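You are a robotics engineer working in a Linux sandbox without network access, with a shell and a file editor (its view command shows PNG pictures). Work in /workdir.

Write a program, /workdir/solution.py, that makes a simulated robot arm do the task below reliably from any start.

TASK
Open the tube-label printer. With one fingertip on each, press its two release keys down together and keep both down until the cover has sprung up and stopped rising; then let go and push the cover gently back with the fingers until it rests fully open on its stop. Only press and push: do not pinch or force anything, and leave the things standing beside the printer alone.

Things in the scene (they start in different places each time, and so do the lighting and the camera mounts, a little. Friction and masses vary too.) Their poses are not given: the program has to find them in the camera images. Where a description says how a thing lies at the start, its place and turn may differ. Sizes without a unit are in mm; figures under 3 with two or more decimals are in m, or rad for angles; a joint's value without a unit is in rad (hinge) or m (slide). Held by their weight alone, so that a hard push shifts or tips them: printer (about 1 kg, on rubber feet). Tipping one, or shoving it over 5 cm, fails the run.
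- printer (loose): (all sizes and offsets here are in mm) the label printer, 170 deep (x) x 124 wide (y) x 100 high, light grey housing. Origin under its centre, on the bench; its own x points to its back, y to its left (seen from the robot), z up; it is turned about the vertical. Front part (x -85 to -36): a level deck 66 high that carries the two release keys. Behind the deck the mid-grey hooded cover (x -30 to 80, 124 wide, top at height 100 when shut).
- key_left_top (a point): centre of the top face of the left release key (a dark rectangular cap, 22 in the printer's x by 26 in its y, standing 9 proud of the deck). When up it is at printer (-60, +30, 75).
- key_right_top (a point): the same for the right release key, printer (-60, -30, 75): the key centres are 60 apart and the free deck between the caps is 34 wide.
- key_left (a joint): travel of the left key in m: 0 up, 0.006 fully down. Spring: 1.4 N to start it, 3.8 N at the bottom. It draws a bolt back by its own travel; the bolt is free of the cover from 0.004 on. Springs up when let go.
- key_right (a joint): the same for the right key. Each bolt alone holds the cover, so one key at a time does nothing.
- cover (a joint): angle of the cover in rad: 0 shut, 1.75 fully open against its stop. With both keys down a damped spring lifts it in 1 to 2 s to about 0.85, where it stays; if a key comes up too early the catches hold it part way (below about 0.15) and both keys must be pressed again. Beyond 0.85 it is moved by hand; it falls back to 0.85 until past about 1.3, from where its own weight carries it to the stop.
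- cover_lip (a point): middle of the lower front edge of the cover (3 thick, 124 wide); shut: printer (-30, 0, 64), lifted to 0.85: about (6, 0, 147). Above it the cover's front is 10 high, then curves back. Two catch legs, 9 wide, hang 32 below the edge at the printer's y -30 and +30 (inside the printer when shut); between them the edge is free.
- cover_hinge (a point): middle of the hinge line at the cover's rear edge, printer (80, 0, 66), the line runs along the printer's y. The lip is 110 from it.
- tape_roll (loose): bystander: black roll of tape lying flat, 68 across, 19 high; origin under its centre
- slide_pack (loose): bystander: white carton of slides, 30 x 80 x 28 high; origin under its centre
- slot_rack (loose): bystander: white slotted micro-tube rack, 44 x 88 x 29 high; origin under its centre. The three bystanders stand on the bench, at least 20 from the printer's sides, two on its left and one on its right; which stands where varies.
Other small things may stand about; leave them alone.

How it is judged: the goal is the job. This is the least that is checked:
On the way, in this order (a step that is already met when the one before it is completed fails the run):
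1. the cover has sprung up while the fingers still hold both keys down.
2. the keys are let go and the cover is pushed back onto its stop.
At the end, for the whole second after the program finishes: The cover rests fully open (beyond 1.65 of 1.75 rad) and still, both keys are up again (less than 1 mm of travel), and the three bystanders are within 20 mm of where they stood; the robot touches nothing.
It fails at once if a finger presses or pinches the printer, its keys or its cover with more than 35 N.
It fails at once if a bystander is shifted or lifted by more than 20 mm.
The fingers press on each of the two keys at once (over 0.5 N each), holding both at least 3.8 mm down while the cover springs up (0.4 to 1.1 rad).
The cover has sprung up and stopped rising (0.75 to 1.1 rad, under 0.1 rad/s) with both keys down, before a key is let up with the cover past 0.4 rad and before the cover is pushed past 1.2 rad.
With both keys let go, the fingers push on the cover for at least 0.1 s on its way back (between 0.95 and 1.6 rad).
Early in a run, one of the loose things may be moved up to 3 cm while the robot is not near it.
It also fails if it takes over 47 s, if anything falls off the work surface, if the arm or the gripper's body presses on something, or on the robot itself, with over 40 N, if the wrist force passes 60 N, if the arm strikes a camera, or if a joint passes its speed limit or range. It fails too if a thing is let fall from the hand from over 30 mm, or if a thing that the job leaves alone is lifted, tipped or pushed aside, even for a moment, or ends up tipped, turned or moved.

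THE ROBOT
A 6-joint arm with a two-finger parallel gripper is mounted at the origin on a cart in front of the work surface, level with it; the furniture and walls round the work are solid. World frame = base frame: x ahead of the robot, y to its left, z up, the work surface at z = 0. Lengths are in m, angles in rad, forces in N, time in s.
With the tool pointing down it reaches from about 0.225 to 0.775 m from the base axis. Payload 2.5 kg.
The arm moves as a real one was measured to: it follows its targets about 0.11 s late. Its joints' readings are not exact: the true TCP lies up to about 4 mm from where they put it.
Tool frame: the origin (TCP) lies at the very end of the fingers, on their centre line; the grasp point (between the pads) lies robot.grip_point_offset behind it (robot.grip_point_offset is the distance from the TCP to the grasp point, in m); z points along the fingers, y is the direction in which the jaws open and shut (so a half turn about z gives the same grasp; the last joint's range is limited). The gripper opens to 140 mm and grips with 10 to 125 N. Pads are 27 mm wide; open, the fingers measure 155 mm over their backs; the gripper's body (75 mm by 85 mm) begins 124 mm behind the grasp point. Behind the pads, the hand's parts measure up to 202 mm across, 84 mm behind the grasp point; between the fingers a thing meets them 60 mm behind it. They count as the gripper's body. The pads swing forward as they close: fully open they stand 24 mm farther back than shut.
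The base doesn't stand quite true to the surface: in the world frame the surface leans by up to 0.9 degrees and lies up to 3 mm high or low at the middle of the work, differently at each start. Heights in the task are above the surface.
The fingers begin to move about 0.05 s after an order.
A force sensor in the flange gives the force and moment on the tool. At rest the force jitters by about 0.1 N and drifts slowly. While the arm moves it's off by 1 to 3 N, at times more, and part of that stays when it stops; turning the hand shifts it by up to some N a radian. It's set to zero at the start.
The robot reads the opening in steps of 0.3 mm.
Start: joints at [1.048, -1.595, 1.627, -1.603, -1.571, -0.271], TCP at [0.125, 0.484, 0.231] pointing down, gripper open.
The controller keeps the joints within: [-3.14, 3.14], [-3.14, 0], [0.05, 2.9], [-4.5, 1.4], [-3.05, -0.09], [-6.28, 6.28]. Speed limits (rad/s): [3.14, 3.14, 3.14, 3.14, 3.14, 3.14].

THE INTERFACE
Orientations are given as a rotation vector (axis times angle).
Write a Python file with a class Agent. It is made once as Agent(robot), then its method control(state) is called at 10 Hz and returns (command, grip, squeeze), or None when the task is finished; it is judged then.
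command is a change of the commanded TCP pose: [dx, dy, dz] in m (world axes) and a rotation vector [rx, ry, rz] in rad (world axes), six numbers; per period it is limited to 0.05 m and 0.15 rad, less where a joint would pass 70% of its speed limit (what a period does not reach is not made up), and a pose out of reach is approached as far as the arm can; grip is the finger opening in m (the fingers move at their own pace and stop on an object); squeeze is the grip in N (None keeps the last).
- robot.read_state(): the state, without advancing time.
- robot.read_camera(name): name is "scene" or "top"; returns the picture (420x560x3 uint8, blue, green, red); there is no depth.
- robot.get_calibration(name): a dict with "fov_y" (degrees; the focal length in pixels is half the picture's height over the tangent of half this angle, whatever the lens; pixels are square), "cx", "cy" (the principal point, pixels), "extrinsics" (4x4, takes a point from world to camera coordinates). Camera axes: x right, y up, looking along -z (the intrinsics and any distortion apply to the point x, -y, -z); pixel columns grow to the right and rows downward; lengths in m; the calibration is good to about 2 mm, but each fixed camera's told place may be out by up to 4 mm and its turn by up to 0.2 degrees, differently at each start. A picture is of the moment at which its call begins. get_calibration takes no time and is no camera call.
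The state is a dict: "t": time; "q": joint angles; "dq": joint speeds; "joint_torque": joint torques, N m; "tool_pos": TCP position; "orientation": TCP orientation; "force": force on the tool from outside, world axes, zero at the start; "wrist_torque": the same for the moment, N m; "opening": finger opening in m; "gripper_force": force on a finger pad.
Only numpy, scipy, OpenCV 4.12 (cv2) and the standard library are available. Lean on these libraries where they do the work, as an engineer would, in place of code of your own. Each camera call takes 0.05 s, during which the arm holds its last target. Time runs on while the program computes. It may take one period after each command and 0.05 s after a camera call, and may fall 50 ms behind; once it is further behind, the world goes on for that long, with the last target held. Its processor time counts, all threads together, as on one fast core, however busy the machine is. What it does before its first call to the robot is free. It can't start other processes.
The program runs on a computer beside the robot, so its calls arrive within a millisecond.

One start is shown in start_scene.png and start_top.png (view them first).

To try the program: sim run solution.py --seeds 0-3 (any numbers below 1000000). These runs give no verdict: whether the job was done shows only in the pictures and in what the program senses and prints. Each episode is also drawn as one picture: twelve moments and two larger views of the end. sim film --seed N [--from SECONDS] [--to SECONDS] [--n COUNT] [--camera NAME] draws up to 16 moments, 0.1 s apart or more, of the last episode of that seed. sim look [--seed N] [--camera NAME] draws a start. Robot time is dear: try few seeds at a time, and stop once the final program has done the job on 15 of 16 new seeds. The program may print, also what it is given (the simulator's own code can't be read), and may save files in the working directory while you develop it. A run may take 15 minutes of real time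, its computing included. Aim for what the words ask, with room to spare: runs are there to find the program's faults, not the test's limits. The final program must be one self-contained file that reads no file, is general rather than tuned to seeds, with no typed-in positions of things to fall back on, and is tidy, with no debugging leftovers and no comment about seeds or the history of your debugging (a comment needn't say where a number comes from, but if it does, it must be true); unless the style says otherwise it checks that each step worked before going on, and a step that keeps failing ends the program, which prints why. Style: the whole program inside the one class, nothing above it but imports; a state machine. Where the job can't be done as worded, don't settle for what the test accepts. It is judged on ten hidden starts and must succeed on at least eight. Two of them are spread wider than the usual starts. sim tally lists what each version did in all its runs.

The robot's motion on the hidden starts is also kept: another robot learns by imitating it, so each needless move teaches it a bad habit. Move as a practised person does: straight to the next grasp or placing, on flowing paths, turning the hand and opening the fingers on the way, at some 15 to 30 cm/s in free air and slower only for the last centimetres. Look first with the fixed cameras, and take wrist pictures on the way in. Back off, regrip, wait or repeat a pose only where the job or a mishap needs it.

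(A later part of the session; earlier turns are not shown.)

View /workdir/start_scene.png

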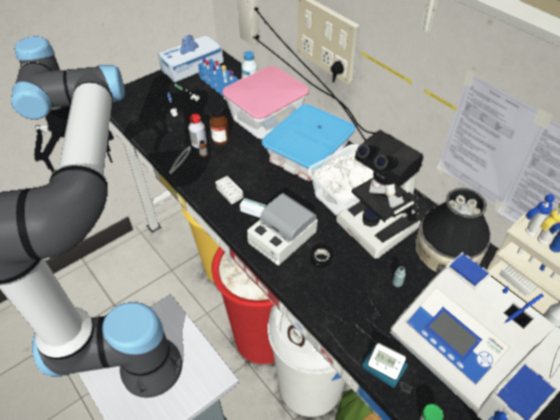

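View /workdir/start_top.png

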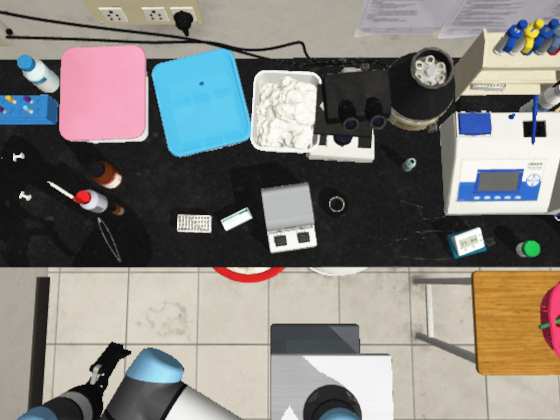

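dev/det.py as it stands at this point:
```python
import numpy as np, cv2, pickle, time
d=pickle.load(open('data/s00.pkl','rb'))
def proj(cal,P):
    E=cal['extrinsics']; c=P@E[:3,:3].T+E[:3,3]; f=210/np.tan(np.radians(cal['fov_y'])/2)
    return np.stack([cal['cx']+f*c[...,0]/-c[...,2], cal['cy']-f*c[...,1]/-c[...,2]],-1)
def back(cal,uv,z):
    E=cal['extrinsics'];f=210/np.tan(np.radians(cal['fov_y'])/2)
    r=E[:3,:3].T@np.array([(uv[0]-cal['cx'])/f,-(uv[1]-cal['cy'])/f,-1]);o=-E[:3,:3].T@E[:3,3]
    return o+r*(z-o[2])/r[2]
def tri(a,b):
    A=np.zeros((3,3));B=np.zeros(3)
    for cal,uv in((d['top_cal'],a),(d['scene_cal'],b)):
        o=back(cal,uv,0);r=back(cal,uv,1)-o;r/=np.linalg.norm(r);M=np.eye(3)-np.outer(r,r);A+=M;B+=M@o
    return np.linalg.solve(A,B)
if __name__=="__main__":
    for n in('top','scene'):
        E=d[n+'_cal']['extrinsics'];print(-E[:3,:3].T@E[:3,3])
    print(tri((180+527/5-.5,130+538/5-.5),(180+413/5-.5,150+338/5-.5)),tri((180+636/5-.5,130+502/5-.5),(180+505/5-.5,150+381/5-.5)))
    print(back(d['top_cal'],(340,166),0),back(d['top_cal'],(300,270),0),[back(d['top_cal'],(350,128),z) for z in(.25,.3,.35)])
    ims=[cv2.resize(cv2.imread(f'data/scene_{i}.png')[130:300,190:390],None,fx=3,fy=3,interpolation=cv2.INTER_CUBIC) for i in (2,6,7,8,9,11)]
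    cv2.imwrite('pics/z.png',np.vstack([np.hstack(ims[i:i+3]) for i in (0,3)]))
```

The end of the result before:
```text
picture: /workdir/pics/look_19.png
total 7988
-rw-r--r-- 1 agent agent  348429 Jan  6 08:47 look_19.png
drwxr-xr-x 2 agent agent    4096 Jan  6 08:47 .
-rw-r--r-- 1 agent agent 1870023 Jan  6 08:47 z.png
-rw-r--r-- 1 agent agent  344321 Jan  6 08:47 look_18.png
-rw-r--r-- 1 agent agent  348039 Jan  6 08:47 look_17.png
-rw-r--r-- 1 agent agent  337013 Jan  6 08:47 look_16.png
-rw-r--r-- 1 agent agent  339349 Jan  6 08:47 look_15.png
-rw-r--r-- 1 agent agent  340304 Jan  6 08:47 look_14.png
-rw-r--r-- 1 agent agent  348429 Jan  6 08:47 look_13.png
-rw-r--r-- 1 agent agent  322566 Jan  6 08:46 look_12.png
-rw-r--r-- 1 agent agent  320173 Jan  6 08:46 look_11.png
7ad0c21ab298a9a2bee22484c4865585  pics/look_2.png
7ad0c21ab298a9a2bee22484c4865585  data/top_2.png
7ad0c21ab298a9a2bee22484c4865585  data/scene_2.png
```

```bash
cd /workdir; i=13; for s in 2 6 7 8 9 11; do cp pics/look_$i.png data/scene_$s.png; i=$((i+1)); done
cat > solution.py <<'E'
import cv2
import numpy as np
from scipy.optimize import minimize
from scipy.spatial.transform import Rotation


class Agent:
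    # Printer geometry, in the printer's frame (m, rad).
    DECK_Z = 0.066
    KEY_X, KEY_Y, KEY_Z = -0.060, 0.030, 0.075
    KEY_HALF = (0.011, 0.013)
    HINGE = np.array([0.080, 0.0, 0.066])
    LIP = np.array([-0.110, 0.0, -0.002])
    SPRUNG, STOP = 0.85, 1.75

    PRESS_OPENING = 0.0525
    PRESS_X = -0.063
    PAD_HALF_WIDTH = 0.0135
    LEAN = 0.45
    OVERLAP = 0.018
    PUSH_TO = 1.60
    DT = 0.1

    def __init__(self, robot):
        cv2.setNumThreads(1)
        self.robot = robot
        self.cal = {name: robot.get_calibration(name) for name in ("top", "scene")}
        state = robot.read_state()
        self.pos = np.array(state["tool_pos"], float)
        self.rot = Rotation.from_rotvec(state["orientation"])
        self.grip = state["opening"]
        self.speed = 0.0
        self.enter("locate", state)

    def control(self, state):
        pos, rot = self.pos.copy(), self.rot
        while self.phase != "done" and getattr(self, "do_" + self.phase)(state):
            pass
        if self.phase == "done":
            return None
        turn = (self.rot * rot.inv()).as_rotvec()
        return np.concatenate([self.pos - pos, turn]), self.grip, 20.0

    def enter(self, phase, state):
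        self.phase, self.since = phase, state["t"]
        return True

    def do_locate(self, state):
        top = self.picture("top")
        pose, score = self.find_keys(top, "top", np.array([0.55, 0.05, 0.0]), 0.42, 1.2, 0.003)
        pose, score = self.refine_keys(top, "top", pose)
        scene = self.picture("scene")
        pose2, score2 = self.find_keys(scene, "scene", pose, 0.03, 0.1, 0.002)
        pose2, score2 = self.refine_keys(scene, "scene", pose2)
        print(pose, score, pose2, score2)
        self.pose = (2 * pose + pose2) / 3
        end = self.world([self.PRESS_X, 0, self.KEY_Z + 0.010])
        self.plan(self.bezier(self.pos, self.pos + (end - self.pos) * [0.5, 0.5, 0], end + [0, 0, 0.13], end), self.hand(0), 0.75)
        self.grip = self.PRESS_OPENING
        return self.enter("approach", state)

    def do_approach(self, state):
        if self.follow(0.30, 0.02):
            self.tare = []
            self.enter("press", state)

    def do_press(self, state):
        if len(self.tare) < 3:
            self.tare.append(state["force"][2])
        f = state["force"][2] - self.tare[-1]
        if f > 10 or self.pos[2] < 0.055:
            return self.enter("hold", state)
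        self.pos[2] -= 0.0015 if f < 1.5 else 0.0005

    def do_hold(self, state):
        if state["t"] - self.since > 3:
            p1, r1 = self.push_pose(self.SPRUNG - 0.10)
            self.speed = 0
            self.z0 = self.pos[2]
            self.plan(self.bezier(self.pos, self.pos + [0, 0, 0.05], p1 - self.direction([0.03, 0, 0.02]), p1), r1, 1.0)
            return self.enter("release", state)

    def do_release(self, state):
        if state["tool_pos"][2] > self.z0 + 0.012:
            self.grip = 0.0
        if self.follow(0.10, 0.04):
            angles = np.linspace(self.SPRUNG - 0.10, self.PUSH_TO, 40)
            self.plan(np.array([self.push_pose(a)[0] for a in angles]), self.rot, 1.0)
            self.enter("push", state)

    def do_push(self, state):
        if self.follow(0.05, 0.0):
            end = self.pos + self.direction([-0.07, 0, 0.04])
            self.plan(np.linspace(self.pos, end, 10), self.rot, 1.0)
            self.enter("withdraw", state)

    def do_withdraw(self, state):
        if self.follow(0.2, 0.0):
            self.enter("check", state)

    def do_check(self, state):
        if state["t"] - self.since > 1:
            self.enter("done", state)

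    def direction(self, local):
        return Rotation.from_rotvec([0, 0, self.pose[2]]).apply(local)

    def world(self, local, pose=None):
        x, y, yaw = self.pose if pose is None else pose
        c, s = np.cos(yaw), np.sin(yaw)
        turn = np.array([[c, s, 0], [-s, c, 0], [0, 0, 1]])
        return (np.asarray(local) - [self.KEY_X, 0, 0]) @ turn + [x, y, 0]

    def hand(self, lean):
        return Rotation.from_euler("xyz", [np.pi, -lean, self.pose[2]])

    def on_cover(self, points, angle):
        return self.HINGE + Rotation.from_rotvec([0, angle, 0]).apply(points)

    def push_pose(self, angle):
        c, s = np.cos(self.LEAN), np.sin(self.LEAN)
        tip = self.on_cover(self.LIP, angle) - self.PAD_HALF_WIDTH * np.array([c, 0, s]) + self.OVERLAP * np.array([s, 0, -c])
        return self.world(tip), self.hand(self.LEAN)

    @staticmethod
    def bezier(a, b, c, d):
        u = np.linspace(0, 1, 80)[:, None]
        return (1 - u) ** 3 * a + 3 * u * (1 - u) ** 2 * b + 3 * u ** 2 * (1 - u) * c + u ** 3 * d

    def plan(self, points, rot, share):
        self.path = points
        self.arc = np.r_[0, np.cumsum(np.linalg.norm(np.diff(points, axis=0), axis=1))]
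        self.along = 0.0
        self.rot0, self.turn, self.share = self.rot, (rot * self.rot.inv()).as_rotvec(), share

    def follow(self, top, end):
        left = self.arc[-1] - self.along
        self.speed = min(top, self.speed + 0.06, max(np.sqrt(end ** 2 + 2 * 0.35 * left + 0.035 ** 2) - 0.035, end, 0.01))
        self.along = min(self.arc[-1], self.along + self.speed * self.DT)
        self.pos = np.array([np.interp(self.along, self.arc, axis) for axis in self.path.T])
        u = min(1, self.along / self.arc[-1] / self.share)
        self.rot = Rotation.from_rotvec(self.turn * u * u * (3 - 2 * u)) * self.rot0
        return self.along >= self.arc[-1]

    def picture(self, name):
        return cv2.cvtColor(self.robot.read_camera(name), cv2.COLOR_BGR2GRAY).astype(np.float32)

    def camera_matrix(self, name):
        cal = self.cal[name]
        f = 210 / np.tan(np.radians(cal["fov_y"]) / 2)
        return np.array([[f, 0, -cal["cx"]], [0, -f, -cal["cy"]], [0, 0, -1]]) @ np.asarray(cal["extrinsics"])[:3]

    def camera_place(self, name):
        return np.linalg.inv(self.cal[name]["extrinsics"])[:3, 3]

    def deck_view(self, image, name, pose, half, step):
        nx, ny = (int(round(h / step)) for h in half)
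        corner = np.array([self.KEY_X - nx * step, -ny * step, self.DECK_Z])
        o, a, b = self.world([corner, corner + [step, 0, 0], corner + [0, step, 0]], pose)
        plane = np.column_stack([np.r_[a - o, 0], np.r_[b - o, 0], np.r_[o, 1]])
        return cv2.warpPerspective(image, self.camera_matrix(name) @ plane, (2 * nx + 1, 2 * ny + 1),
                                   flags=cv2.INTER_LINEAR | cv2.WARP_INVERSE_MAP)

    DECK_HALF = (0.021, 0.057)

    def deck_template(self, name, pose, step):
        ray = Rotation.from_rotvec([0, 0, -pose[2]]).apply(self.world([self.KEY_X, 0, self.DECK_Z], pose) - self.camera_place(name))
        slant = ray[:2] / -ray[2]
        nx, ny = (int(round(h / step)) for h in self.DECK_HALF)
        x, y = np.meshgrid(np.arange(-nx, nx + 1) * step, np.arange(-ny, ny + 1) * step)
        dark = np.zeros_like(x)
        for h in np.linspace(0, self.KEY_Z - self.DECK_Z, 5):
            inx = np.clip((self.KEY_HALF[0] - abs(x - slant[0] * h)) / step + 0.5, 0, 1)
            iny = np.clip((self.KEY_HALF[1] - abs(abs(y - slant[1] * h) - self.KEY_Y)) / step + 0.5, 0, 1)
            dark = np.maximum(dark, inx * iny)
        return cv2.GaussianBlur((1 - dark).astype(np.float32), (0, 0), 0.0018 / step)

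    def find_keys(self, image, name, guess, reach, swing, step):
        best = (-1.0, guess)
        template = self.deck_template(name, guess, step)
        for yaw in guess[2] + np.linspace(-swing, swing, 2 * int(np.ceil(swing / 0.1)) + 1):
            pose = np.array([guess[0], guess[1], yaw])
            view = self.deck_view(image, name, pose, np.add(self.DECK_HALF, reach), step)
            match = cv2.matchTemplate(view, template, cv2.TM_CCOEFF_NORMED)
            _, score, _, at = cv2.minMaxLoc(match)
            if score > best[0]:
                dx, dy = (np.array(at) - (np.array(match.shape[::-1]) - 1) / 2) * step
                best = (score, np.r_[self.world([self.KEY_X + dx, dy, 0], pose)[:2], yaw])
        return best[1], best[0]

    def refine_keys(self, image, name, guess):
        step = 0.0015
        template = self.deck_template(name, guess, step).ravel()
        scale = np.array([0.002, 0.002, 0.05])

        def cost(change):
            view = self.deck_view(image, name, guess + change * scale, self.DECK_HALF, step)
            return -np.corrcoef(view.ravel(), template)[0, 1]

        fit = minimize(cost, np.zeros(3), method="Nelder-Mead",
                       options={"initial_simplex": np.r_[np.zeros((1, 3)), np.eye(3)], "xatol": 0.05, "maxfev": 80})
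        return guess + fit.x * scale, -fit.fun
E
cat > dev/off.py <<'E'
import sys,time; sys.path[:0]=['.','dev']
import numpy as np,cv2,pickle
from solution import Agent
d=pickle.load(open('data/s00.pkl','rb'))
class R:
    def get_calibration(s,n): return d[n+'_cal']
    def read_state(s): return d['state']
a=Agent(R())
np.set_printoptions(precision=4,suppress=True)
g=lambda im:cv2.cvtColor(im,6).astype(np.float32)
for i in range(13):
    im=g(d['top'] if i==0 else cv2.imread(f'data/top_{i}.png'))
    t=time.time();p,s=a.find_keys(im,'top',np.array([.55,.05,0]),.42,1.2,.003);t1=time.time();p2,s2=a.refine_keys(im,'top',p)
    print(i,p,round(s,3),p2,round(s2,3),t1-t,time.time()-t1)
    if i in(0,2,6,7,8,9,11):
        im=g(d['scene'] if i==0 else cv2.imread(f'data/scene_{i}.png'))
        p,s=a.find_keys(im,'scene',p2,.08,.1,.002);print('   ',a.refine_keys(im,'scene',p))
E
python3 dev/off.py
```

```text
0 [0.4741 0.0925 0.3   ] 0.944 [0.4749 0.0917 0.3188] 0.949 0.1026303768157959 0.017861366271972656
    (array([0.4719, 0.0934, 0.3106]), np.float64(0.9816592332522248))
1 [ 0.4739  0.1632 -0.1   ] 0.911 [ 0.4729  0.1644 -0.0791] 0.944 0.08661460876464844 0.010302305221557617
2 [ 0.5022  0.0107 -0.2   ] 0.935 [ 0.5028  0.0117 -0.247 ] 0.97 0.08981013298034668 0.01118922233581543
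    (array([ 0.4657,  0.006 , -0.3039]), np.float64(0.9806954911214615))
3 [ 0.4886 -0.0255  0.3   ] 0.933 [ 0.4895 -0.0255  0.27  ] 0.955 0.08669686317443848 0.010250329971313477
4 [0.484  0.0765 0.1   ] 0.904 [0.4853 0.0781 0.1432] 0.953 0.10169625282287598 0.009475946426391602
5 [ 0.4387  0.0823 -0.1   ] 0.929 [ 0.4401  0.0819 -0.0696] 0.947 0.08606147766113281 0.011365413665771484
6 [ 0.493 -0.055  0.   ] 0.918 [ 0.4924 -0.0561  0.0238] 0.959 0.11396098136901855 0.010635852813720703
    (array([ 0.4404, -0.106 ,  0.0312]), np.float64(0.9830946797090789))
7 [ 0.4797  0.2288 -0.3   ] 0.914 [ 0.4801  0.2276 -0.3506] 0.941 0.08505511283874512 0.011820316314697266
    (array([ 0.4194,  0.179 , -0.3488]), np.float64(0.9705587763747647))
8 [0.4847 0.19   0.3   ] 0.917 [0.4835 0.1899 0.2512] 0.95 0.09561514854431152 0.01122140884399414
    (array([0.4405, 0.1522, 0.2097]), np.float64(0.9740506030972288))
9 [ 0.4423 -0.0784  0.1   ] 0.927 [ 0.4411 -0.0772  0.0903] 0.961 0.0908212661743164 0.010016202926635742
    (array([ 0.412 , -0.0902,  0.0963]), np.float64(0.9835506668250151))
10 [0.49  0.044 0.2  ] 0.93 [0.4899 0.043  0.1635] 0.962 0.09133338928222656 0.01038980484008789
11 [ 0.4247  0.0511 -0.3   ] 0.926 [ 0.4256  0.0495 -0.281 ] 0.943 0.09488439559936523 0.009942293167114258
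    (array([ 0.4189,  0.0121, -0.3055]), np.float64(0.9793539851592309))
12 [ 0.439   0.1456 -0.1   ] 0.953 [ 0.4397  0.1457 -0.0811] 0.95 0.09264326095581055 0.010949134826660156
```

```bash
cd /workdir; cat > dev/rec_tail.py <<'E'

Base=Agent
import pickle,os
class Agent(Base):
    def __init__(s,robot):
        s.log=[];s.pics=[];s.k=0
        Base.__init__(s,robot)
        s.id=len([f for f in os.listdir('/workdir/data') if f.startswith('r')])
        print('record',s.id)
    def control(s,st):
        s.k+=1
        ph=s.phase
        if ph=='hold' or (ph!='press' and s.k%3==0):
            s.pics.append((st['t'],ph,'scene',s.robot.read_camera('scene'),st))
        if ph in('check','withdraw') and s.k%3==1:
            s.pics.append((st['t'],ph,'top',s.robot.read_camera('top'),st))
        out=Base.control(s,st)
        s.log.append((ph,st,s.pos.copy()))
        if out is None: pickle.dump(dict(log=s.log,pics=s.pics,cal=s.cal,pose=s.pose),open(f'/workdir/data/r{s.id:02d}.pkl','wb'))
        return out
E
cat > dev/show.py <<'E'
import pickle,sys,numpy as np
np.set_printoptions(precision=1,suppress=True,linewidth=200)
d=pickle.load(open(f'data/r{int(sys.argv[1]):02d}.pkl','rb'))
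for ph,s,p in d['log']: print(f"{s['t']:.2f} {ph:9s}",s['tool_pos']*1000,p*1000,s['force'],s['wrist_torque']*100,round(s['opening']*1000,1),round(s['gripper_force'],1))
E
cat solution.py dev/rec_tail.py > dev/rec.py; sim run dev/rec.py --seeds 0; python3 dev/show.py 0
```

```text
seed 0: ran (15.47 s, 0.07 s of it while the program computed)
  peaks (forces smoothed over 0.04 s; joint_speed as a share of its limit): {'wrist_N': 20.17, 'joint_speed': 0.28}
  printed:
    record 0
    [0.47493325 0.09175349 0.31944012] 0.9487985820741911 [0.47189892 0.09345007 0.30942681] 0.9816919245283948
seed 0 drawn, picture: /workdir/pics/film_2_0.png
1 run
0.00 locate    [124.6 484.2 231.2] [128.5 479.7 231.2] [0. 0. 0.] [-0.  -0.1  0. ] 140.0 0.0
0.28 approach  [125.4 483.3 231.2] [136.5 470.7 231.2] [-0.3 -0.1 -0.4] [6.5 5.4 0.1] 130.2 0.0
0.38 approach  [129.4 478.7 231.1] [148.4 457.2 231.1] [-1.5  1.5  0.7] [10.2  8.7 -0.1] 105.1 0.0
0.53 approach  [138.4 468.7 231.2] [164.3 439.2 230.9] [-1.4  1.3 -1.6] [14.9 13.3  0.3] 67.8 0.0
0.62 approach  [149.5 456.2 231.1] [184.1 416.7 230.4] [-1.6  1.1 -0.5] [8.4 8.6 0.5] 52.5 0.0
0.72 approach  [165.4 438.5 230.9] [203.9 394.3 229.7] [-1.4 -0.2 -0.5] [10.8  5.1 -0.5] 52.5 0.0
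0.88 approach  [186.9 414.  230.4] [223.8 371.8 228.7] [-1.2  1.5 -0.6] [19.4 14.5  0.7] 52.5 0.0
0.97 approach  [204.5 394.3 229.7] [243.6 349.3 227.3] [-0.9  0.1 -0.6] [ 5.1  0.4 -0.7] 52.5 0.0
1.07 approach  [224.1 372.2 228.7] [263.4 326.8 225.5] [0.5 1.1 0. ] [-0.1 -2.8  0.5] 52.5 0.0
1.23 approach  [246.4 346.7 227.2] [283.2 304.4 223.3] [ 1.   0.5 -0.1] [13.7 10.3  1.2] 52.5 0.0
1.32 approach  [263.9 327.  225.5] [302.9 282.  220.4] [ 0.5 -0.3 -0.4] [ 2.5 -2.8 -0.9] 52.5 0.0
1.43 approach  [283.4 305.  223.2] [322.7 259.7 216.9] [ 2.6 -1.1 -1.7] [-2.2 -8.2 -1.8] 52.5 0.0
1.57 approach  [305.7 279.5 220. ] [342.3 237.4 212.6] [1.  0.3 0.2] [13.2  7.8 -0.2] 52.5 0.0
1.68 approach  [323.2 259.9 216.8] [361.8 215.3 207.1] [ 2.2 -2.  -0. ] [-1.  -5.9 -2.9] 52.5 0.0
1.77 approach  [342.5 238.1 212.4] [381.1 193.3 200.4] [ 2.8 -0.7 -0.4] [ -6.2 -10.5  -2.8] 52.5 0.0
1.93 approach  [364.5 212.8 206.2] [400.2 171.8 192. ] [ 4.  -0.8 -0. ] [ 8.8  2.5 -3. ] 52.5 0.0
2.02 approach  [381.6 193.7 200.2] [418.7 150.7 181.3] [ 4.2 -1.7 -0.9] [ -5.  -10.7  -3.7] 52.5 0.0
2.12 approach  [400.3 172.5 191.7] [434.8 132.5 169. ] [ 2.5 -2.5 -0.1] [ -9.7 -10.9  -2.8] 52.5 0.0
2.27 approach  [420.8 148.9 179.7] [447.8 117.8 155.3] [ 2.7 -1.3  1.4] [ 3.7  1.8 -2.2] 52.5 0.0
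2.38 approach  [434.6 133.4 168.8] [457.5 106.8 140.8] [ 2.4 -3.4  0.1] [-10.8 -12.8  -2.4] 52.5 0.0
2.48 approach  [447.2 119.  155.3] [464.1  99.3 126.4] [ 3.4 -3.1 -0.4] [-14.8 -16.   -3.7] 52.5 0.0
2.62 approach  [458.2 106.1 139. ] [468.   94.9 113.4] [ 3.7 -3.2  0.6] [-6.4 -9.3 -3.5] 52.5 0.0
2.73 approach  [463.8  99.9 126.6] [469.9  92.7 102.5] [ 4.1 -2.8 -1.5] [-12.3 -13.9  -3. ] 52.5 0.0
2.83 approach  [467.5  95.4 113.9] [470.8  91.7  94.3] [ 3.6 -3.1  0.2] [-13.8 -14.2  -2.9] 52.5 0.0
2.98 approach  [469.9  92.7 101.6] [471.   91.5  88.8] [ 4.1 -2.9  0.5] [ -7.1 -14.5  -3.9] 52.5 0.0
3.08 approach  [470.6  91.9  94.8] [471.1  91.4  85.7] [ 4.6 -2.5 -0.2] [ -9.5 -15.3  -4.8] 52.5 0.0
3.17 approach  [470.9  91.5  89.4] [471.1  91.4  85. ] [ 3.6 -3.4 -0.9] [ -9.9 -13.7  -3.9] 52.5 0.0
3.33 press     [471.   91.4  85.8] [471.1  91.4  83.5] [ 3.8 -3.4  0.2] [ -8.5 -11.8  -4. ] 52.5 0.0
3.42 press     [471.1  91.4  84.9] [471.1  91.4  82. ] [ 3.4 -3.3  0.3] [ -9.9 -10.5  -3.8] 52.5 0.0
3.52 press     [471.1  91.4  83.5] [471.1  91.4  80.5] [ 3.5 -2.7 -0.1] [ -7.5 -10.3  -2.7] 52.5 0.0
3.62 press     [471.1  91.4  82. ] [471.1  91.4  79. ] [ 3.2 -3.2 -0.5] [-10.7 -10.8  -3.4] 52.5 0.0
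3.73 press     [471.1  91.4  80.5] [471.1  91.4  77.5] [ 2.9 -3.2 -0.4] [ -8.6 -10.3  -3.7] 52.5 0.0
3.83 press     [471.1  91.4  79. ] [471.1  91.4  76. ] [ 3.5 -3.4 -0.2] [ -9.8 -12.   -2.7] 52.5 0.0
3.92 press     [471.1  91.4  77.5] [471.1  91.4  74.5] [ 3.1 -3.  -0.2] [ -9.3 -10.6  -2.9] 52.5 0.0
4.03 press     [471.1  91.4  76. ] [471.1  91.4  73. ] [ 3.2 -2.4  0.1] [ -7.3 -11.8  -2.9] 52.5 0.0
4.12 press     [471.1  91.4  74.5] [471.1  91.4  71.5] [ 3.6 -3.2  0.1] [ -8.2 -12.1  -3.4] 52.5 0.0
4.22 press     [471.1  91.4  73.1] [471.1  91.4  71. ] [ 3.  -3.   3.2] [-5.  21.5 -1.4] 52.5 1.7
4.33 press     [471.1  91.4  71.9] [471.1  91.4  70.5] [ 1.8 -2.8  3.8] [-5.9 49.6 -0.8] 52.5 2.3
4.42 press     [471.1  91.4  71.2] [471.1  91.4  70. ] [ 1.4 -2.8  4.2] [-7.  60.2 -0.6] 52.5 2.4
4.53 press     [471.1  91.4  70.7] [471.1  91.4  69.5] [ 2.2 -2.6  2.7] [-0.1 41.2 -0.4] 52.5 1.4
4.62 press     [471.1  91.4  70.2] [471.1  91.4  69. ] [ 1.7 -3.3  3.7] [-2.2 49.4 -0.8] 52.5 2.0
4.72 press     [471.1  91.4  69.7] [471.1  91.4  68.5] [ 1.7 -2.8  4.4] [-1.9 62.  -0.9] 52.5 2.3
4.83 press     [471.1  91.4  69.2] [471.1  91.4  68. ] [ 0.7 -2.9  5.3] [-3.8 79.  -1.1] 52.5 2.9
4.92 press     [471.1  91.4  68.8] [471.1  91.4  67.5] [ 0.7 -3.   5.8] [-2.6 85.1 -2.3] 52.5 3.1
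5.03 press     [471.1  91.4  68.3] [471.1  91.4  67. ] [ 0.2 -2.8  6. ] [-2.2 93.  -0.7] 52.5 3.3
5.12 press     [471.1  91.4  67.8] [471.1  91.4  66.5] [-0.4 -3.   6.5] [-1.6 98.5 -1.5] 52.5 3.4
5.22 press     [471.1  91.4  67.4] [471.1  91.4  66.5] [-2.7 -3.3 13.5] [ 10.3 200.9   0.6] 52.5 6.8
5.33 hold      [471.2  91.4  67.3] [471.1  91.4  66.5] [-4.7 -3.5 17.9] [ 14.6 275.1  -0.6] 52.5 9.1
5.47 hold      [471.2  91.4  67.3] [471.1  91.4  66.5] [-5.2 -3.5 18.3] [ 15.4 282.5   2.4] 52.5 9.2
5.62 hold      [471.2  91.4  67.3] [471.1  91.4  66.5] [-5.2 -3.3 18.4] [ 16.1 283.3   1.6] 52.5 9.2
5.78 hold      [471.2  91.4  67.3] [471.1  91.4  66.5] [-5.  -3.5 18.7] [ 15.4 283.3   2.1] 52.5 9.2
5.92 hold      [471.2  91.4  67.3] [471.1  91.4  66.5] [-4.9 -3.4 18.3] [ 14.6 282.9   2.2] 52.5 9.2
6.08 hold      [471.2  91.4  67.3] [471.1  91.4  66.5] [-5.2 -3.7 18.4] [ 15.1 283.8   2. ] 52.5 9.2
6.22 hold      [471.2  91.4  67.3] [471.1  91.4  66.5] [-5.2 -3.5 18. ] [ 15.1 283.    2.1] 52.5 9.2
6.38 hold      [471.2  91.4  67.3] [471.1  91.4  66.5] [-4.9 -3.3 17.9] [ 15.2 283.8   1.3] 52.5 9.2
6.53 hold      [471.2  91.4  67.3] [471.1  91.4  66.5] [-5.2 -3.4 18. ] [ 15.3 282.9   2.6] 52.5 9.2
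6.67 hold      [471.2  91.4  67.3] [471.1  91.4  66.5] [-5.2 -3.5 18.5] [ 15.4 283.    1.9] 52.5 9.2
6.83 hold      [471.2  91.4  67.3] [471.1  91.4  66.5] [-4.9 -3.4 18.4] [ 15.2 283.8   1.4] 52.5 9.2
6.97 hold      [471.2  91.4  67.3] [471.1  91.4  66.5] [-5.1 -3.4 18.2] [ 15.2 283.9   2.2] 52.5 9.2
7.12 hold      [471.2  91.4  67.3] [471.1  91.4  66.5] [-5.2 -3.8 18.2] [ 14.5 284.1   1.9] 52.5 9.2
7.28 hold      [471.2  91.4  67.3] [471.1  91.4  66.5] [-5.  -3.4 18. ] [ 14.7 283.6   2.7] 52.5 9.2
7.42 hold      [471.2  91.4  67.3] [471.1  91.4  66.5] [-5.2 -3.4 17.9] [ 14.9 283.9   1.6] 52.5 9.2
7.58 hold      [471.2  91.4  67.3] [471.1  91.4  66.5] [-5.1 -3.4 18.3] [ 15.9 282.8   1.5] 52.5 9.2
7.72 hold      [471.2  91.4  67.3] [471.1  91.4  66.5] [-5.3 -3.6 18.4] [ 16.3 282.9   1.7] 52.5 9.2
7.88 hold      [471.2  91.4  67.3] [471.1  91.4  66.5] [-5.  -3.2 17.8] [ 14.6 282.5   2.2] 52.5 9.2
8.03 hold      [471.2  91.4  67.3] [471.1  91.4  66.5] [-5.  -3.7 18.3] [ 15.5 282.2   2. ] 52.5 9.2
8.18 hold      [471.2  91.4  67.3] [471.1  91.4  66.5] [-4.9 -3.3 18.3] [ 16.3 282.5   2.6] 52.5 9.2
8.32 hold      [471.2  91.4  67.3] [471.2  91.4  72.5] [-5.  -3.8 18.2] [ 15.7 282.6   1.9] 52.5 9.2
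8.47 release   [471.1  91.4  68.2] [472.3  91.8  82.4] [ 1.  -3.3  5.6] [-1.8 78.2  0.3] 52.5 3.1
8.62 release   [471.3  91.5  74.1] [475.1  92.7  91.9] [ 3.5 -4.5 -2.1] [-15.5  -4.3  -2.9] 52.5 0.0
8.72 release   [472.8  92.   82.4] [481.   94.6  99.6] [ 5.1 -2.9  0.4] [-9.9 -9.3 -4.5] 52.5 0.0
8.82 release   [476.1  93.   91.4] [489.5  97.4 104. ] [ 3.5 -2.6 -1.1] [-13.9   6.   -4.9] 42.7 0.0
8.97 release   [482.7  95.1  99.9] [498.7 100.4 106.5] [ 3.9 -4.6  1.6] [-21.2  17.3  -6.9] 5.1 0.0
9.07 release   [490.2  97.6 103.5] [507.9 103.4 109.1] [ 3.  -4.1  1.7] [-24.5  35.4  -6.7] 0.0 0.0
9.18 release   [498.9 100.5 106.2] [516.3 106.2 112.4] [ 3.1 -3.3  1.8] [-24.9  47.1  -7.1] 0.0 0.0
9.32 release   [508.9 103.7 109.3] [521.9 108.  115.4] [ 3.5 -2.9  1.7] [-29.9  60.1  -7.1] 0.0 0.0
9.43 release   [515.7 106.  112.2] [525.1 109.1 117.4] [ 2.4 -3.4  2.2] [-33.   71.1  -7.5] 0.0 0.0
9.53 push      [521.1 107.8 115. ] [528.3 110.1 121.1] [ 3.5 -3.3  1.3] [-32.1  65.9  -8.4] 0.0 0.0
9.68 push      [525.3 109.1 117.9] [531.7 111.2 124.6] [ 2.8 -4.6  2.2] [-35.8  73.2  -9.5] 0.0 0.0
9.78 push      [528.4 110.1 121. ] [535.3 112.4 127.9] [ 2.9 -3.7  1.9] [-32.8  69.2  -9.2] 0.0 0.0
9.88 push      [531.7 111.2 124.4] [539.  113.6 131. ] [ 2.8 -3.3  1.9] [-36.7  76.7  -9.9] 0.0 0.2
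10.03 push      [535.7 112.5 128.2] [542.8 114.9 134. ] [ 2.1 -3.1  0.4] [-41.7  82.6  -9.1] 0.0 0.1
10.12 push      [539.  113.6 130.9] [546.8 116.1 136.8] [ 3.6 -2.2  1.3] [-33.2  74.6  -9.2] 0.0 0.1
10.22 push      [542.8 114.8 133.9] [550.8 117.5 139.3] [ 2.4 -3.2  1.5] [-37.7  76.7  -9.8] 0.0 0.1
10.38 push      [547.2 116.3 137. ] [555.  118.8 141.7] [ 2.9 -3.6  1.8] [-38.8  77.9 -10.7] 0.0 0.1
10.47 push      [550.9 117.5 139.3] [559.3 120.2 143.9] [ 3.6 -2.9  1.7] [-32.6  74.8  -7.5] 0.0 0.1
10.57 push      [555.  118.8 141.6] [563.7 121.7 145.9] [ 2.7 -3.5  2.2] [-33.6  73.4  -8.2] 0.0 0.1
10.72 push      [559.8 120.4 144.1] [568.1 123.1 147.7] [ 2.9 -3.9  2.3] [-36.7  75.3  -9.7] 0.0 0.1
10.82 push      [563.7 121.7 145.9] [572.6 124.6 149.2] [ 2.7 -4.1  2.1] [-33.6  74.2  -7.5] 0.0 0.1
10.93 push      [568.1 123.1 147.6] [577.2 126.1 150.6] [ 3.  -3.6  1.1] [-32.   73.9  -7.5] 0.0 0.1
11.07 push      [573.2 124.8 149.4] [581.8 127.6 151.7] [ 2.4 -3.3  0.9] [-34.3  74.4  -7.8] 0.0 0.0
11.18 push      [577.2 126.1 150.5] [586.5 129.1 152.6] [ 2.  -3.4  1.3] [-34.   71.6  -7.7] 0.0 0.0
11.28 push      [581.8 127.6 151.6] [591.2 130.7 153.2] [ 1.7 -3.4  1.9] [-33.1  72.1  -7.8] 0.0 0.0
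11.43 push      [587.1 129.3 152.6] [595.9 132.2 153.7] [ 2.9 -3.9  0.9] [-33.   73.   -8.2] 0.0 0.0
11.53 push      [591.3 130.7 153.2] [600.7 133.8 153.9] [ 2.8 -3.2  1.6] [-30.8  68.9  -8.1] 0.0 0.0
11.62 push      [595.9 132.2 153.7] [603.1 134.6 153.9] [ 2.6 -3.3  2.8] [-30.6  67.8  -6.9] 0.0 0.0
11.78 push      [600.8 133.8 153.9] [604.  134.9 153.9] [ 3.5 -3.5  2.3] [-32.1  67.4  -9.2] 0.0 0.0
11.88 withdraw  [602.8 134.5 153.9] [598.2 133.  157.4] [ 3.4 -3.6  1.6] [-31.4  64.7  -9.3] 0.0 0.0
11.97 withdraw  [602.5 134.3 154.5] [587.5 129.5 163.9] [ 4.6 -3.7  1.1] [-30.4  60.7  -8.7] 0.0 0.0
12.12 withdraw  [596.3 132.4 158.3] [573.2 124.8 172.5] [ 5.2 -3.3  1.3] [-29.4  59.2 -10.7] 0.0 0.0
12.28 withdraw  [585.3 128.7 165.1] [561.4 120.9 179.6] [ 3.8 -1.7  1.1] [-26.6  61.4  -7.5] 0.0 0.0
12.38 withdraw  [573.5 124.8 172.2] [552.2 117.9 185.1] [ 3.1 -2.9  1.6] [-31.2  65.8  -8.8] 0.0 0.0
12.53 withdraw  [560.6 120.6 180.3] [545.4 115.7 189.2] [ 3.9 -2.1  1.5] [-30.8  62.5  -8.6] 0.0 0.0
12.68 withdraw  [551.5 117.7 185.6] [541.  114.2 191.9] [ 3.6 -3.2  1.3] [-30.   65.4  -8.9] 0.0 0.0
12.78 withdraw  [545.9 115.8 188.9] [538.5 113.4 193.3] [ 3.7 -2.4  1.6] [-30.4  67.1  -8.3] 0.0 0.0
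12.93 withdraw  [540.9 114.2 192. ] [537.6 113.2 193.8] [ 3.8 -3.7  1.8] [-32.1  65.9 -10.4] 0.0 0.0
13.07 withdraw  [538.6 113.4 193.4] [537.5 113.1 193.9] [ 4.4 -3.2  1.9] [-31.4  65.2  -9.1] 0.0 0.0
13.18 check     [537.8 113.2 193.8] [537.5 113.1 193.9] [ 3.7 -3.1  2.2] [-31.8  66.4  -8.6] 0.0 0.0
13.32 check     [537.5 113.1 193.9] [537.5 113.1 193.9] [ 3.6 -3.6  1.9] [-32.4  66.2  -9.7] 0.0 0.0
13.47 check     [537.5 113.1 193.9] [537.5 113.1 193.9] [ 3.4 -3.6  2. ] [-32.   67.5  -8.8] 0.0 0.0
13.57 check     [537.5 113.1 193.9] [537.5 113.1 193.9] [ 3.7 -3.6  1.9] [-32.   66.6  -8.6] 0.0 0.0
13.72 check     [537.5 113.1 193.9] [537.5 113.1 193.9] [ 3.1 -3.6  2.2] [-32.   67.6  -9. ] 0.0 0.0
13.88 check     [537.5 113.1 193.9] [537.5 113.1 193.9] [ 3.5 -3.4  2.3] [-32.1  66.9  -8.6] 0.0 0.0
13.97 check     [537.5 113.1 193.9] [537.5 113.1 193.9] [ 3.3 -3.4  2.3] [-32.   68.   -8.9] 0.0 0.0
14.12 check     [537.5 113.1 193.9] [537.5 113.1 193.9] [ 3.4 -3.4  2. ] [-32.4  67.8  -9.2] 0.0 0.0
```

View /workdir/pics/film_2_0.png

```bash
cd /workdir; cat > dev/mos.py <<'E'
import pickle,sys,numpy as np,cv2
d=pickle.load(open(f'data/r{int(sys.argv[1]):02d}.pkl','rb'))
ts=[float(x) for x in sys.argv[2:]]
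ims=[]
for t in ts:
    p=min([p for p in d['pics'] if p[2]==('scene' if t>0 else 'top')],key=lambda p:abs(p[0]-abs(t)))
    im=cv2.resize(p[3][140:290,210:370],None,fx=3,fy=3,interpolation=cv2.INTER_CUBIC)
    cv2.putText(im,f'{p[0]:.2f} {p[1]}',(5,20),0,.7,(0,0,255),2);ims.append(im)
while len(ims)%4: ims.append(ims[0]*0)
cv2.imwrite('pics/z.png',np.vstack([np.hstack(ims[i:i+4]) for i in range(0,len(ims),4)]))
E
python3 dev/mos.py 0 1.8 2.1 2.5 2.8 5.3 5.6 5.9 6.4 8 9.5 11.5 12.3 13 14 -12.5 -14
```

View /workdir/pics/z.png

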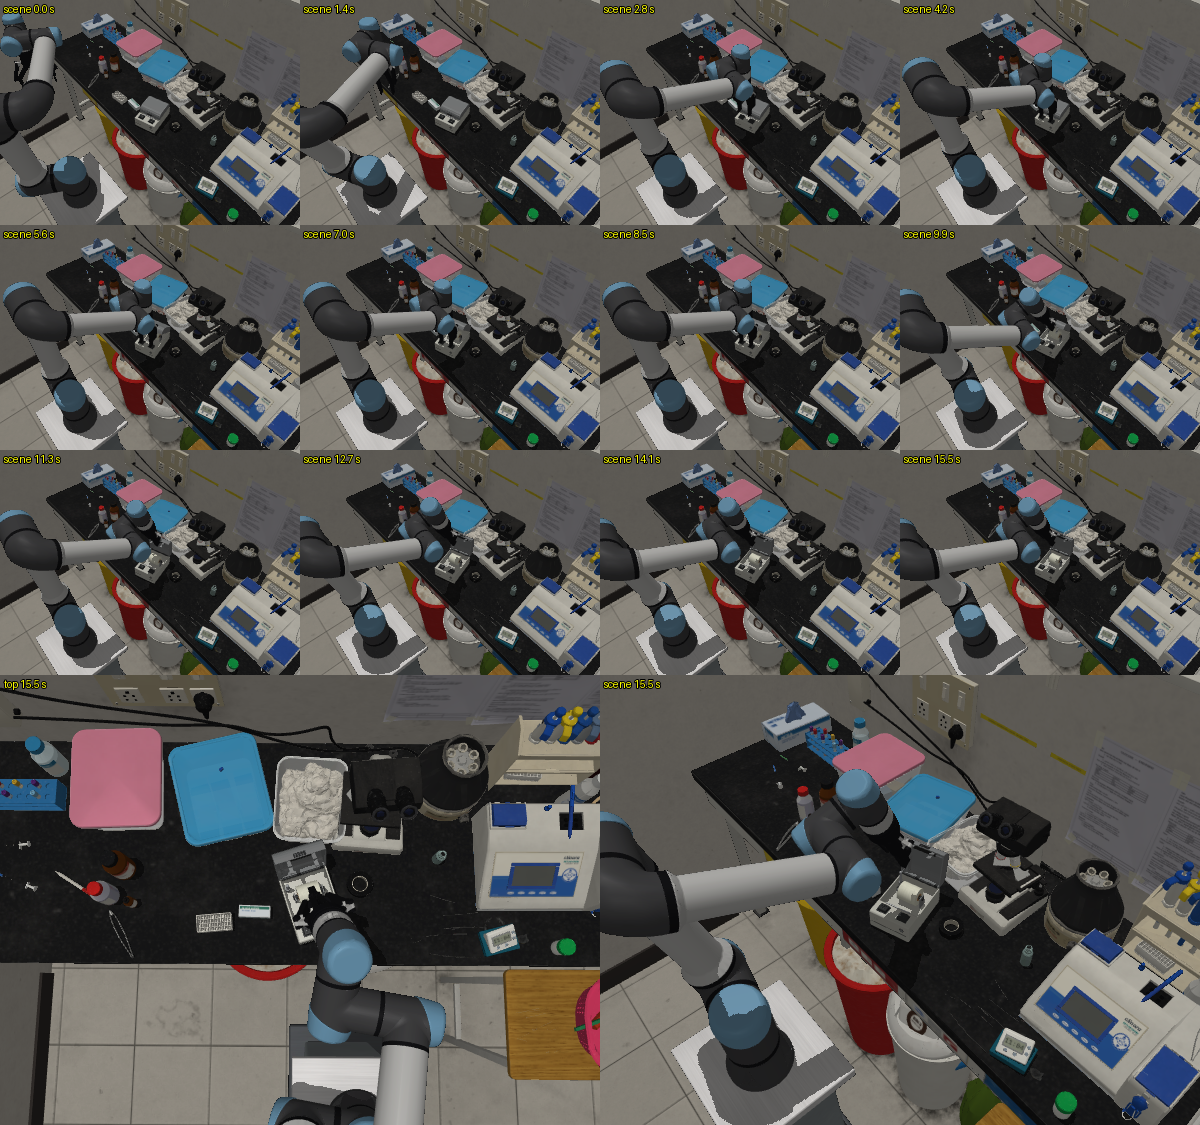

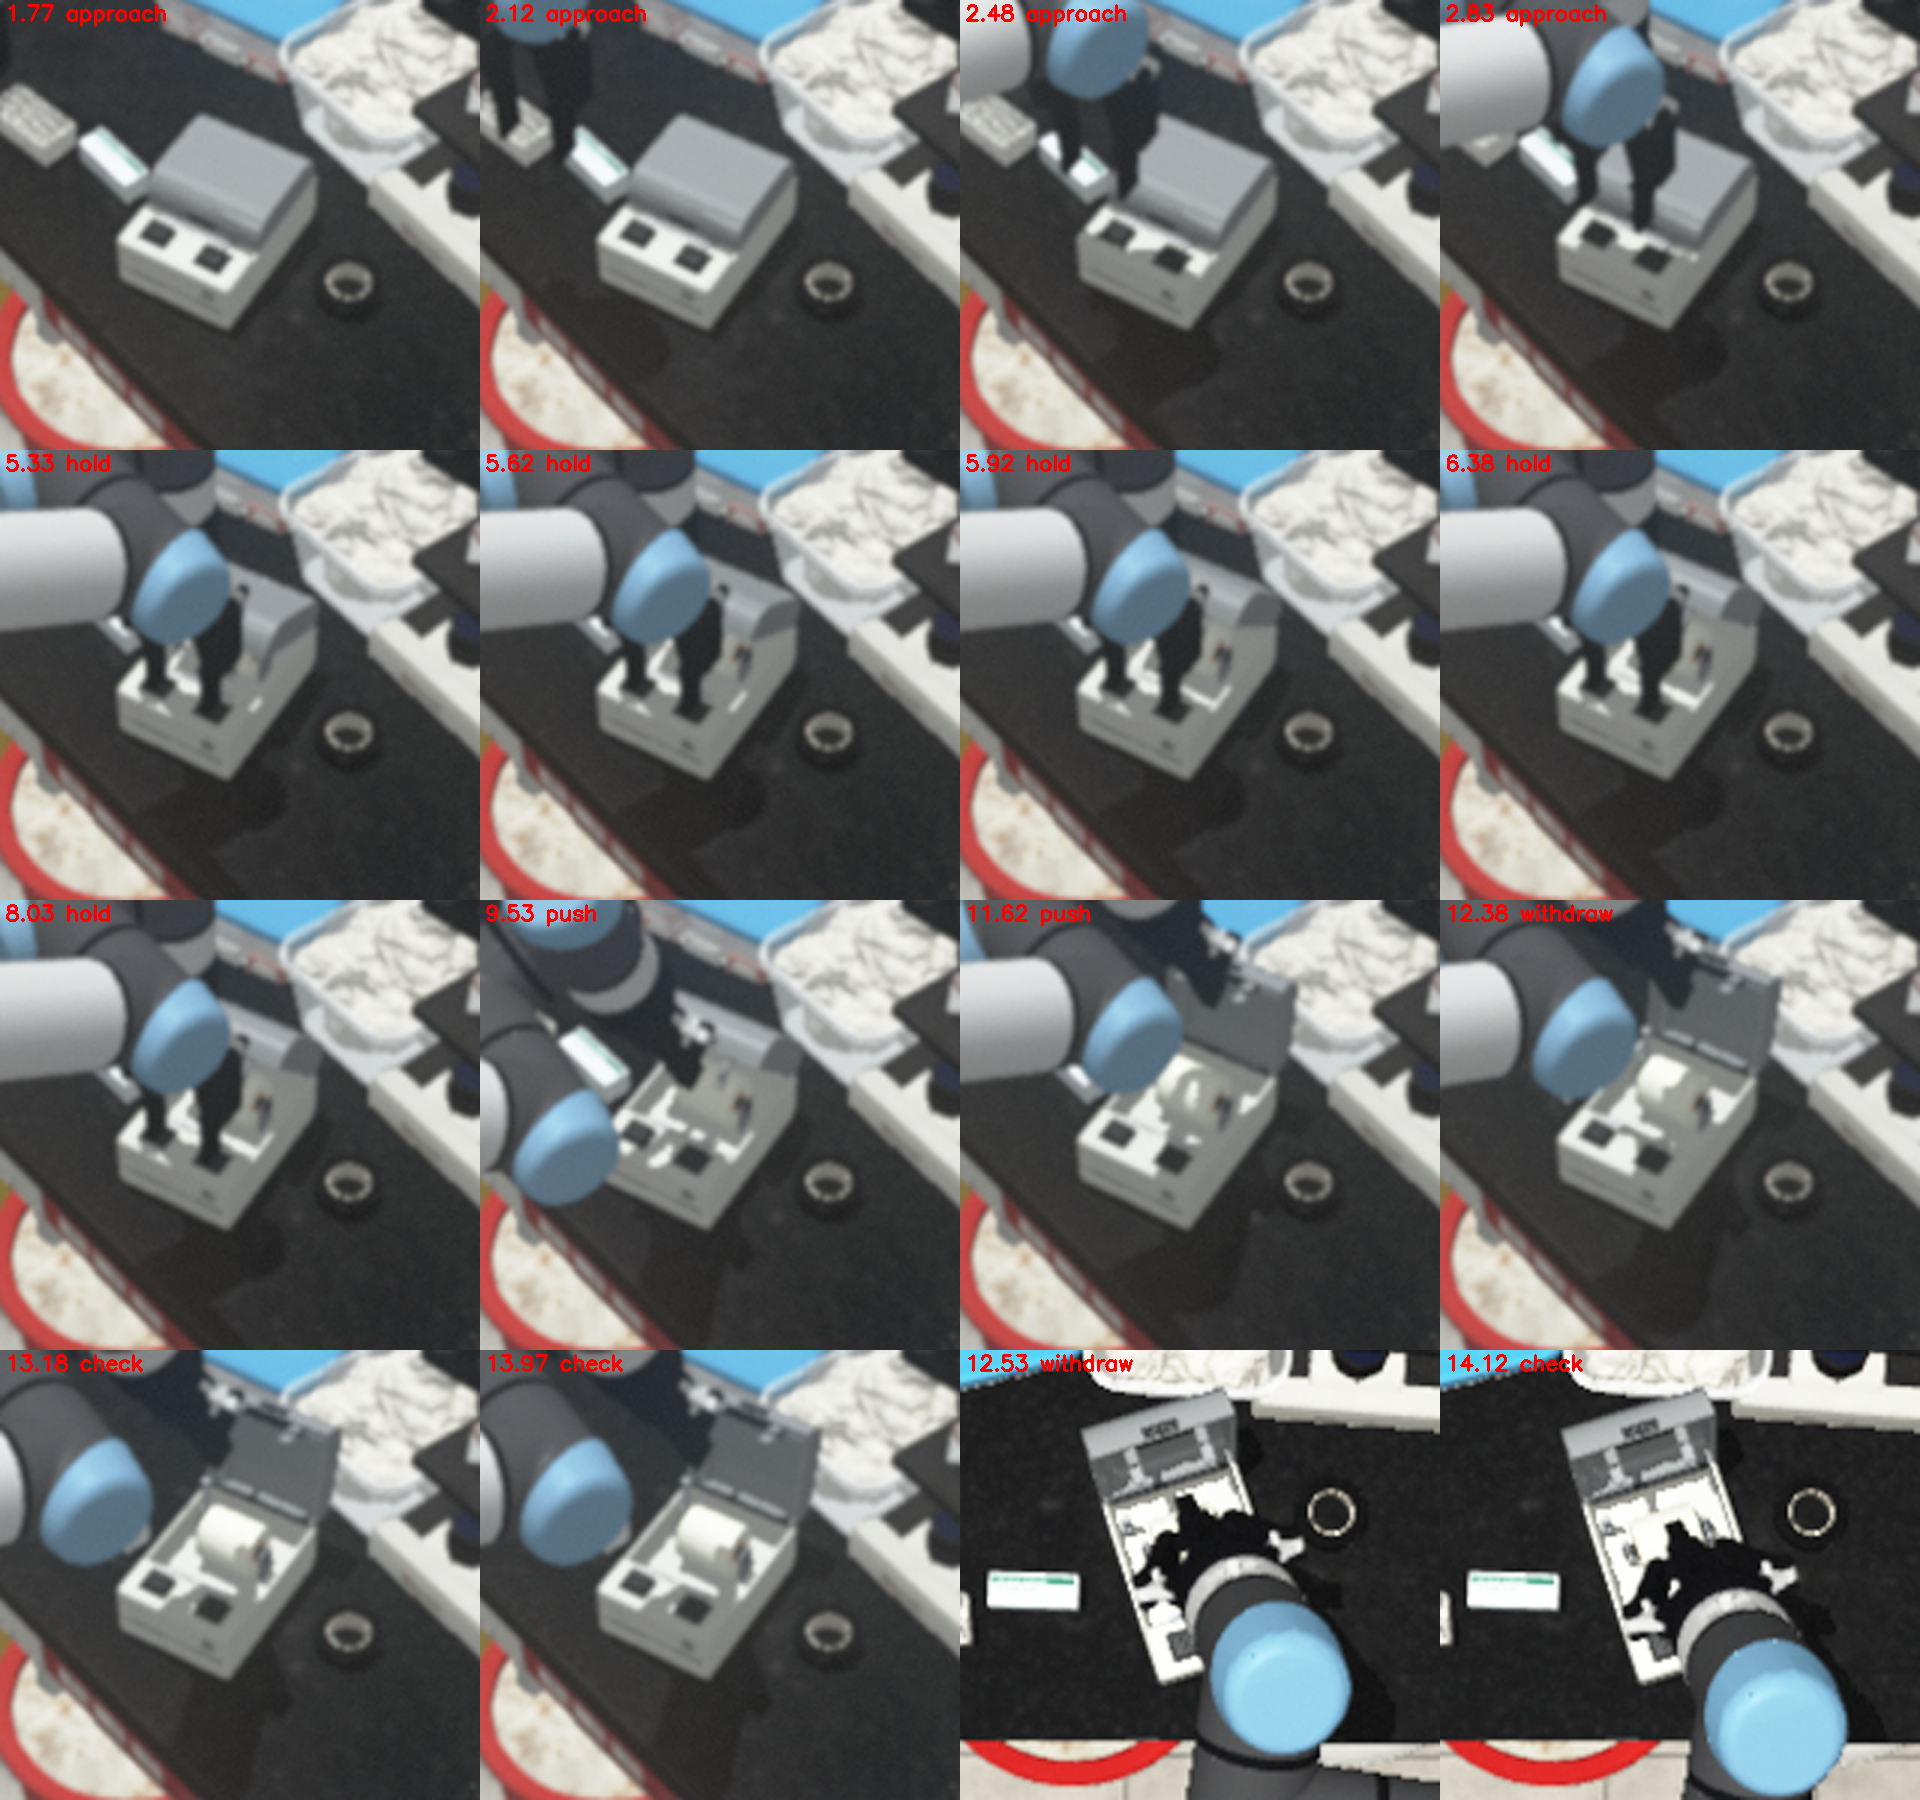

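```bash
cd /workdir; python3 - <<'E'
s=open('solution.py').read()
a=s.index("    def do_approach");b=s.index("    def do_release")
s=s[:a]+'''    def do_approach(self, state):
        if self.follow(0.30, 0.02):
            self.tare = None
            self.free_z = self.pos[2]
            self.enter("touch", state)

    def load(self, state):
        return max(state["force"][2] - self.tare, 2 * state["gripper_force"])

    def do_touch(self, state):
        if self.tare is None:
            self.tare = state["force"][2]
        if state["gripper_force"] > 0.4 or self.load(state) > 4:
            return self.enter("press", state)
        self.free_z = state["tool_pos"][2]
        self.pos[2] -= 0.002

    def do_press(self, state):
        if self.load(state) > 9 or self.pos[2] < 0.055:
            return self.enter("hold", state)
        self.pos[2] -= np.clip(self.pos[2] - (self.free_z - 0.0055), 0.00025, 0.001)

    def do_hold(self, state):
        if state["t"] - self.since > 2.2:
            p1, r1 = self.push_pose(self.SPRUNG - 0.10)
            self.speed = 0
            self.z0 = state["tool_pos"][2]
            self.plan(self.bezier(self.pos, self.pos + [0, 0, 0.05], p1 - self.direction([0.03, 0, 0.02]), p1), r1, 1.0)
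            return self.enter("release", state)

'''+s[b:]
s=s.replace("self.z0 + 0.012","self.z0 + 0.005").replace("self.follow(0.10, 0.04)","self.follow(0.15, 0.05)").replace("self.follow(0.05, 0.0)","self.follow(0.06, 0.0)").replace("[-0.07, 0, 0.04]","[-0.05, 0, 0.02]").replace('self.since > 1:','self.since > 0.3:')
open('solution.py','w').write(s)
s=open('dev/rec_tail.py').read()
a=s.index("        if ph=='hold'");b=s.index("        out=")
s=s[:a]+'''        if ph in('hold','check') or ph!=getattr(s,'last',ph) and ph=='press' or (ph in('approach','withdraw') and s.k%3==0) or (ph=='push' and s.k%6==0):
            for n in('scene','top'): s.pics.append((st['t'],ph,n,s.robot.read_camera(n),st))
        s.last=ph
'''+s[b:]
open('dev/rec_tail.py','w').write(s)
E
cat solution.py dev/rec_tail.py > dev/rec.py; sim run dev/rec.py --seeds 6,7,9,11; ls data/r*
```

```text
seed 6: ran (14.36 s, 0.06 s of it while the program computed)
  peaks (forces smoothed over 0.04 s; joint_speed as a share of its limit): {'wrist_N': 12.39, 'joint_speed': 0.37}
  printed:
    record 1
    [ 0.47499651 -0.08177345  0.04082575] 0.9492992537963806 [ 0.47661327 -0.07866275  0.03655125] 0.9878595082995483
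seed 7: ran (13.1 s)
  peaks (forces smoothed over 0.04 s; joint_speed as a share of its limit): {'wrist_N': 13.56, 'joint_speed': 0.38}
  printed:
    record 1
    [ 0.45936562  0.19266585 -0.36826278] 0.9462130883193283 [ 0.45575443  0.19226042 -0.37509055] 0.9771552786132477
seed 9: ran (14.2 s)
  peaks (forces smoothed over 0.04 s; joint_speed as a share of its limit): {'wrist_N': 14.31, 'joint_speed': 0.3}
  printed:
    record 1
    [ 0.4321083  -0.07778287  0.09838186] 0.9547007530237912 [ 0.42634712 -0.07597058  0.10643426] 0.9856524713282981
seed 11: ran (13.8 s)
  peaks (forces smoothed over 0.04 s; joint_speed as a share of its limit): {'wrist_N': 13.69, 'joint_speed': 0.42}
  printed:
    record 1
    [ 0.42812654  0.03999041 -0.27684325] 0.9501014363084032 [ 0.42541854  0.03579437 -0.270914  ] 0.984018842492806
seed 6 drawn, picture: /workdir/pics/film_6_6.png
seed 7 drawn, picture: /workdir/pics/film_6_7.png
seed 9 drawn, picture: /workdir/pics/film_6_9.png
seed 11 drawn, picture: /workdir/pics/film_6_11.png
4 run
data/r00.pkl
data/r01.pkl
```

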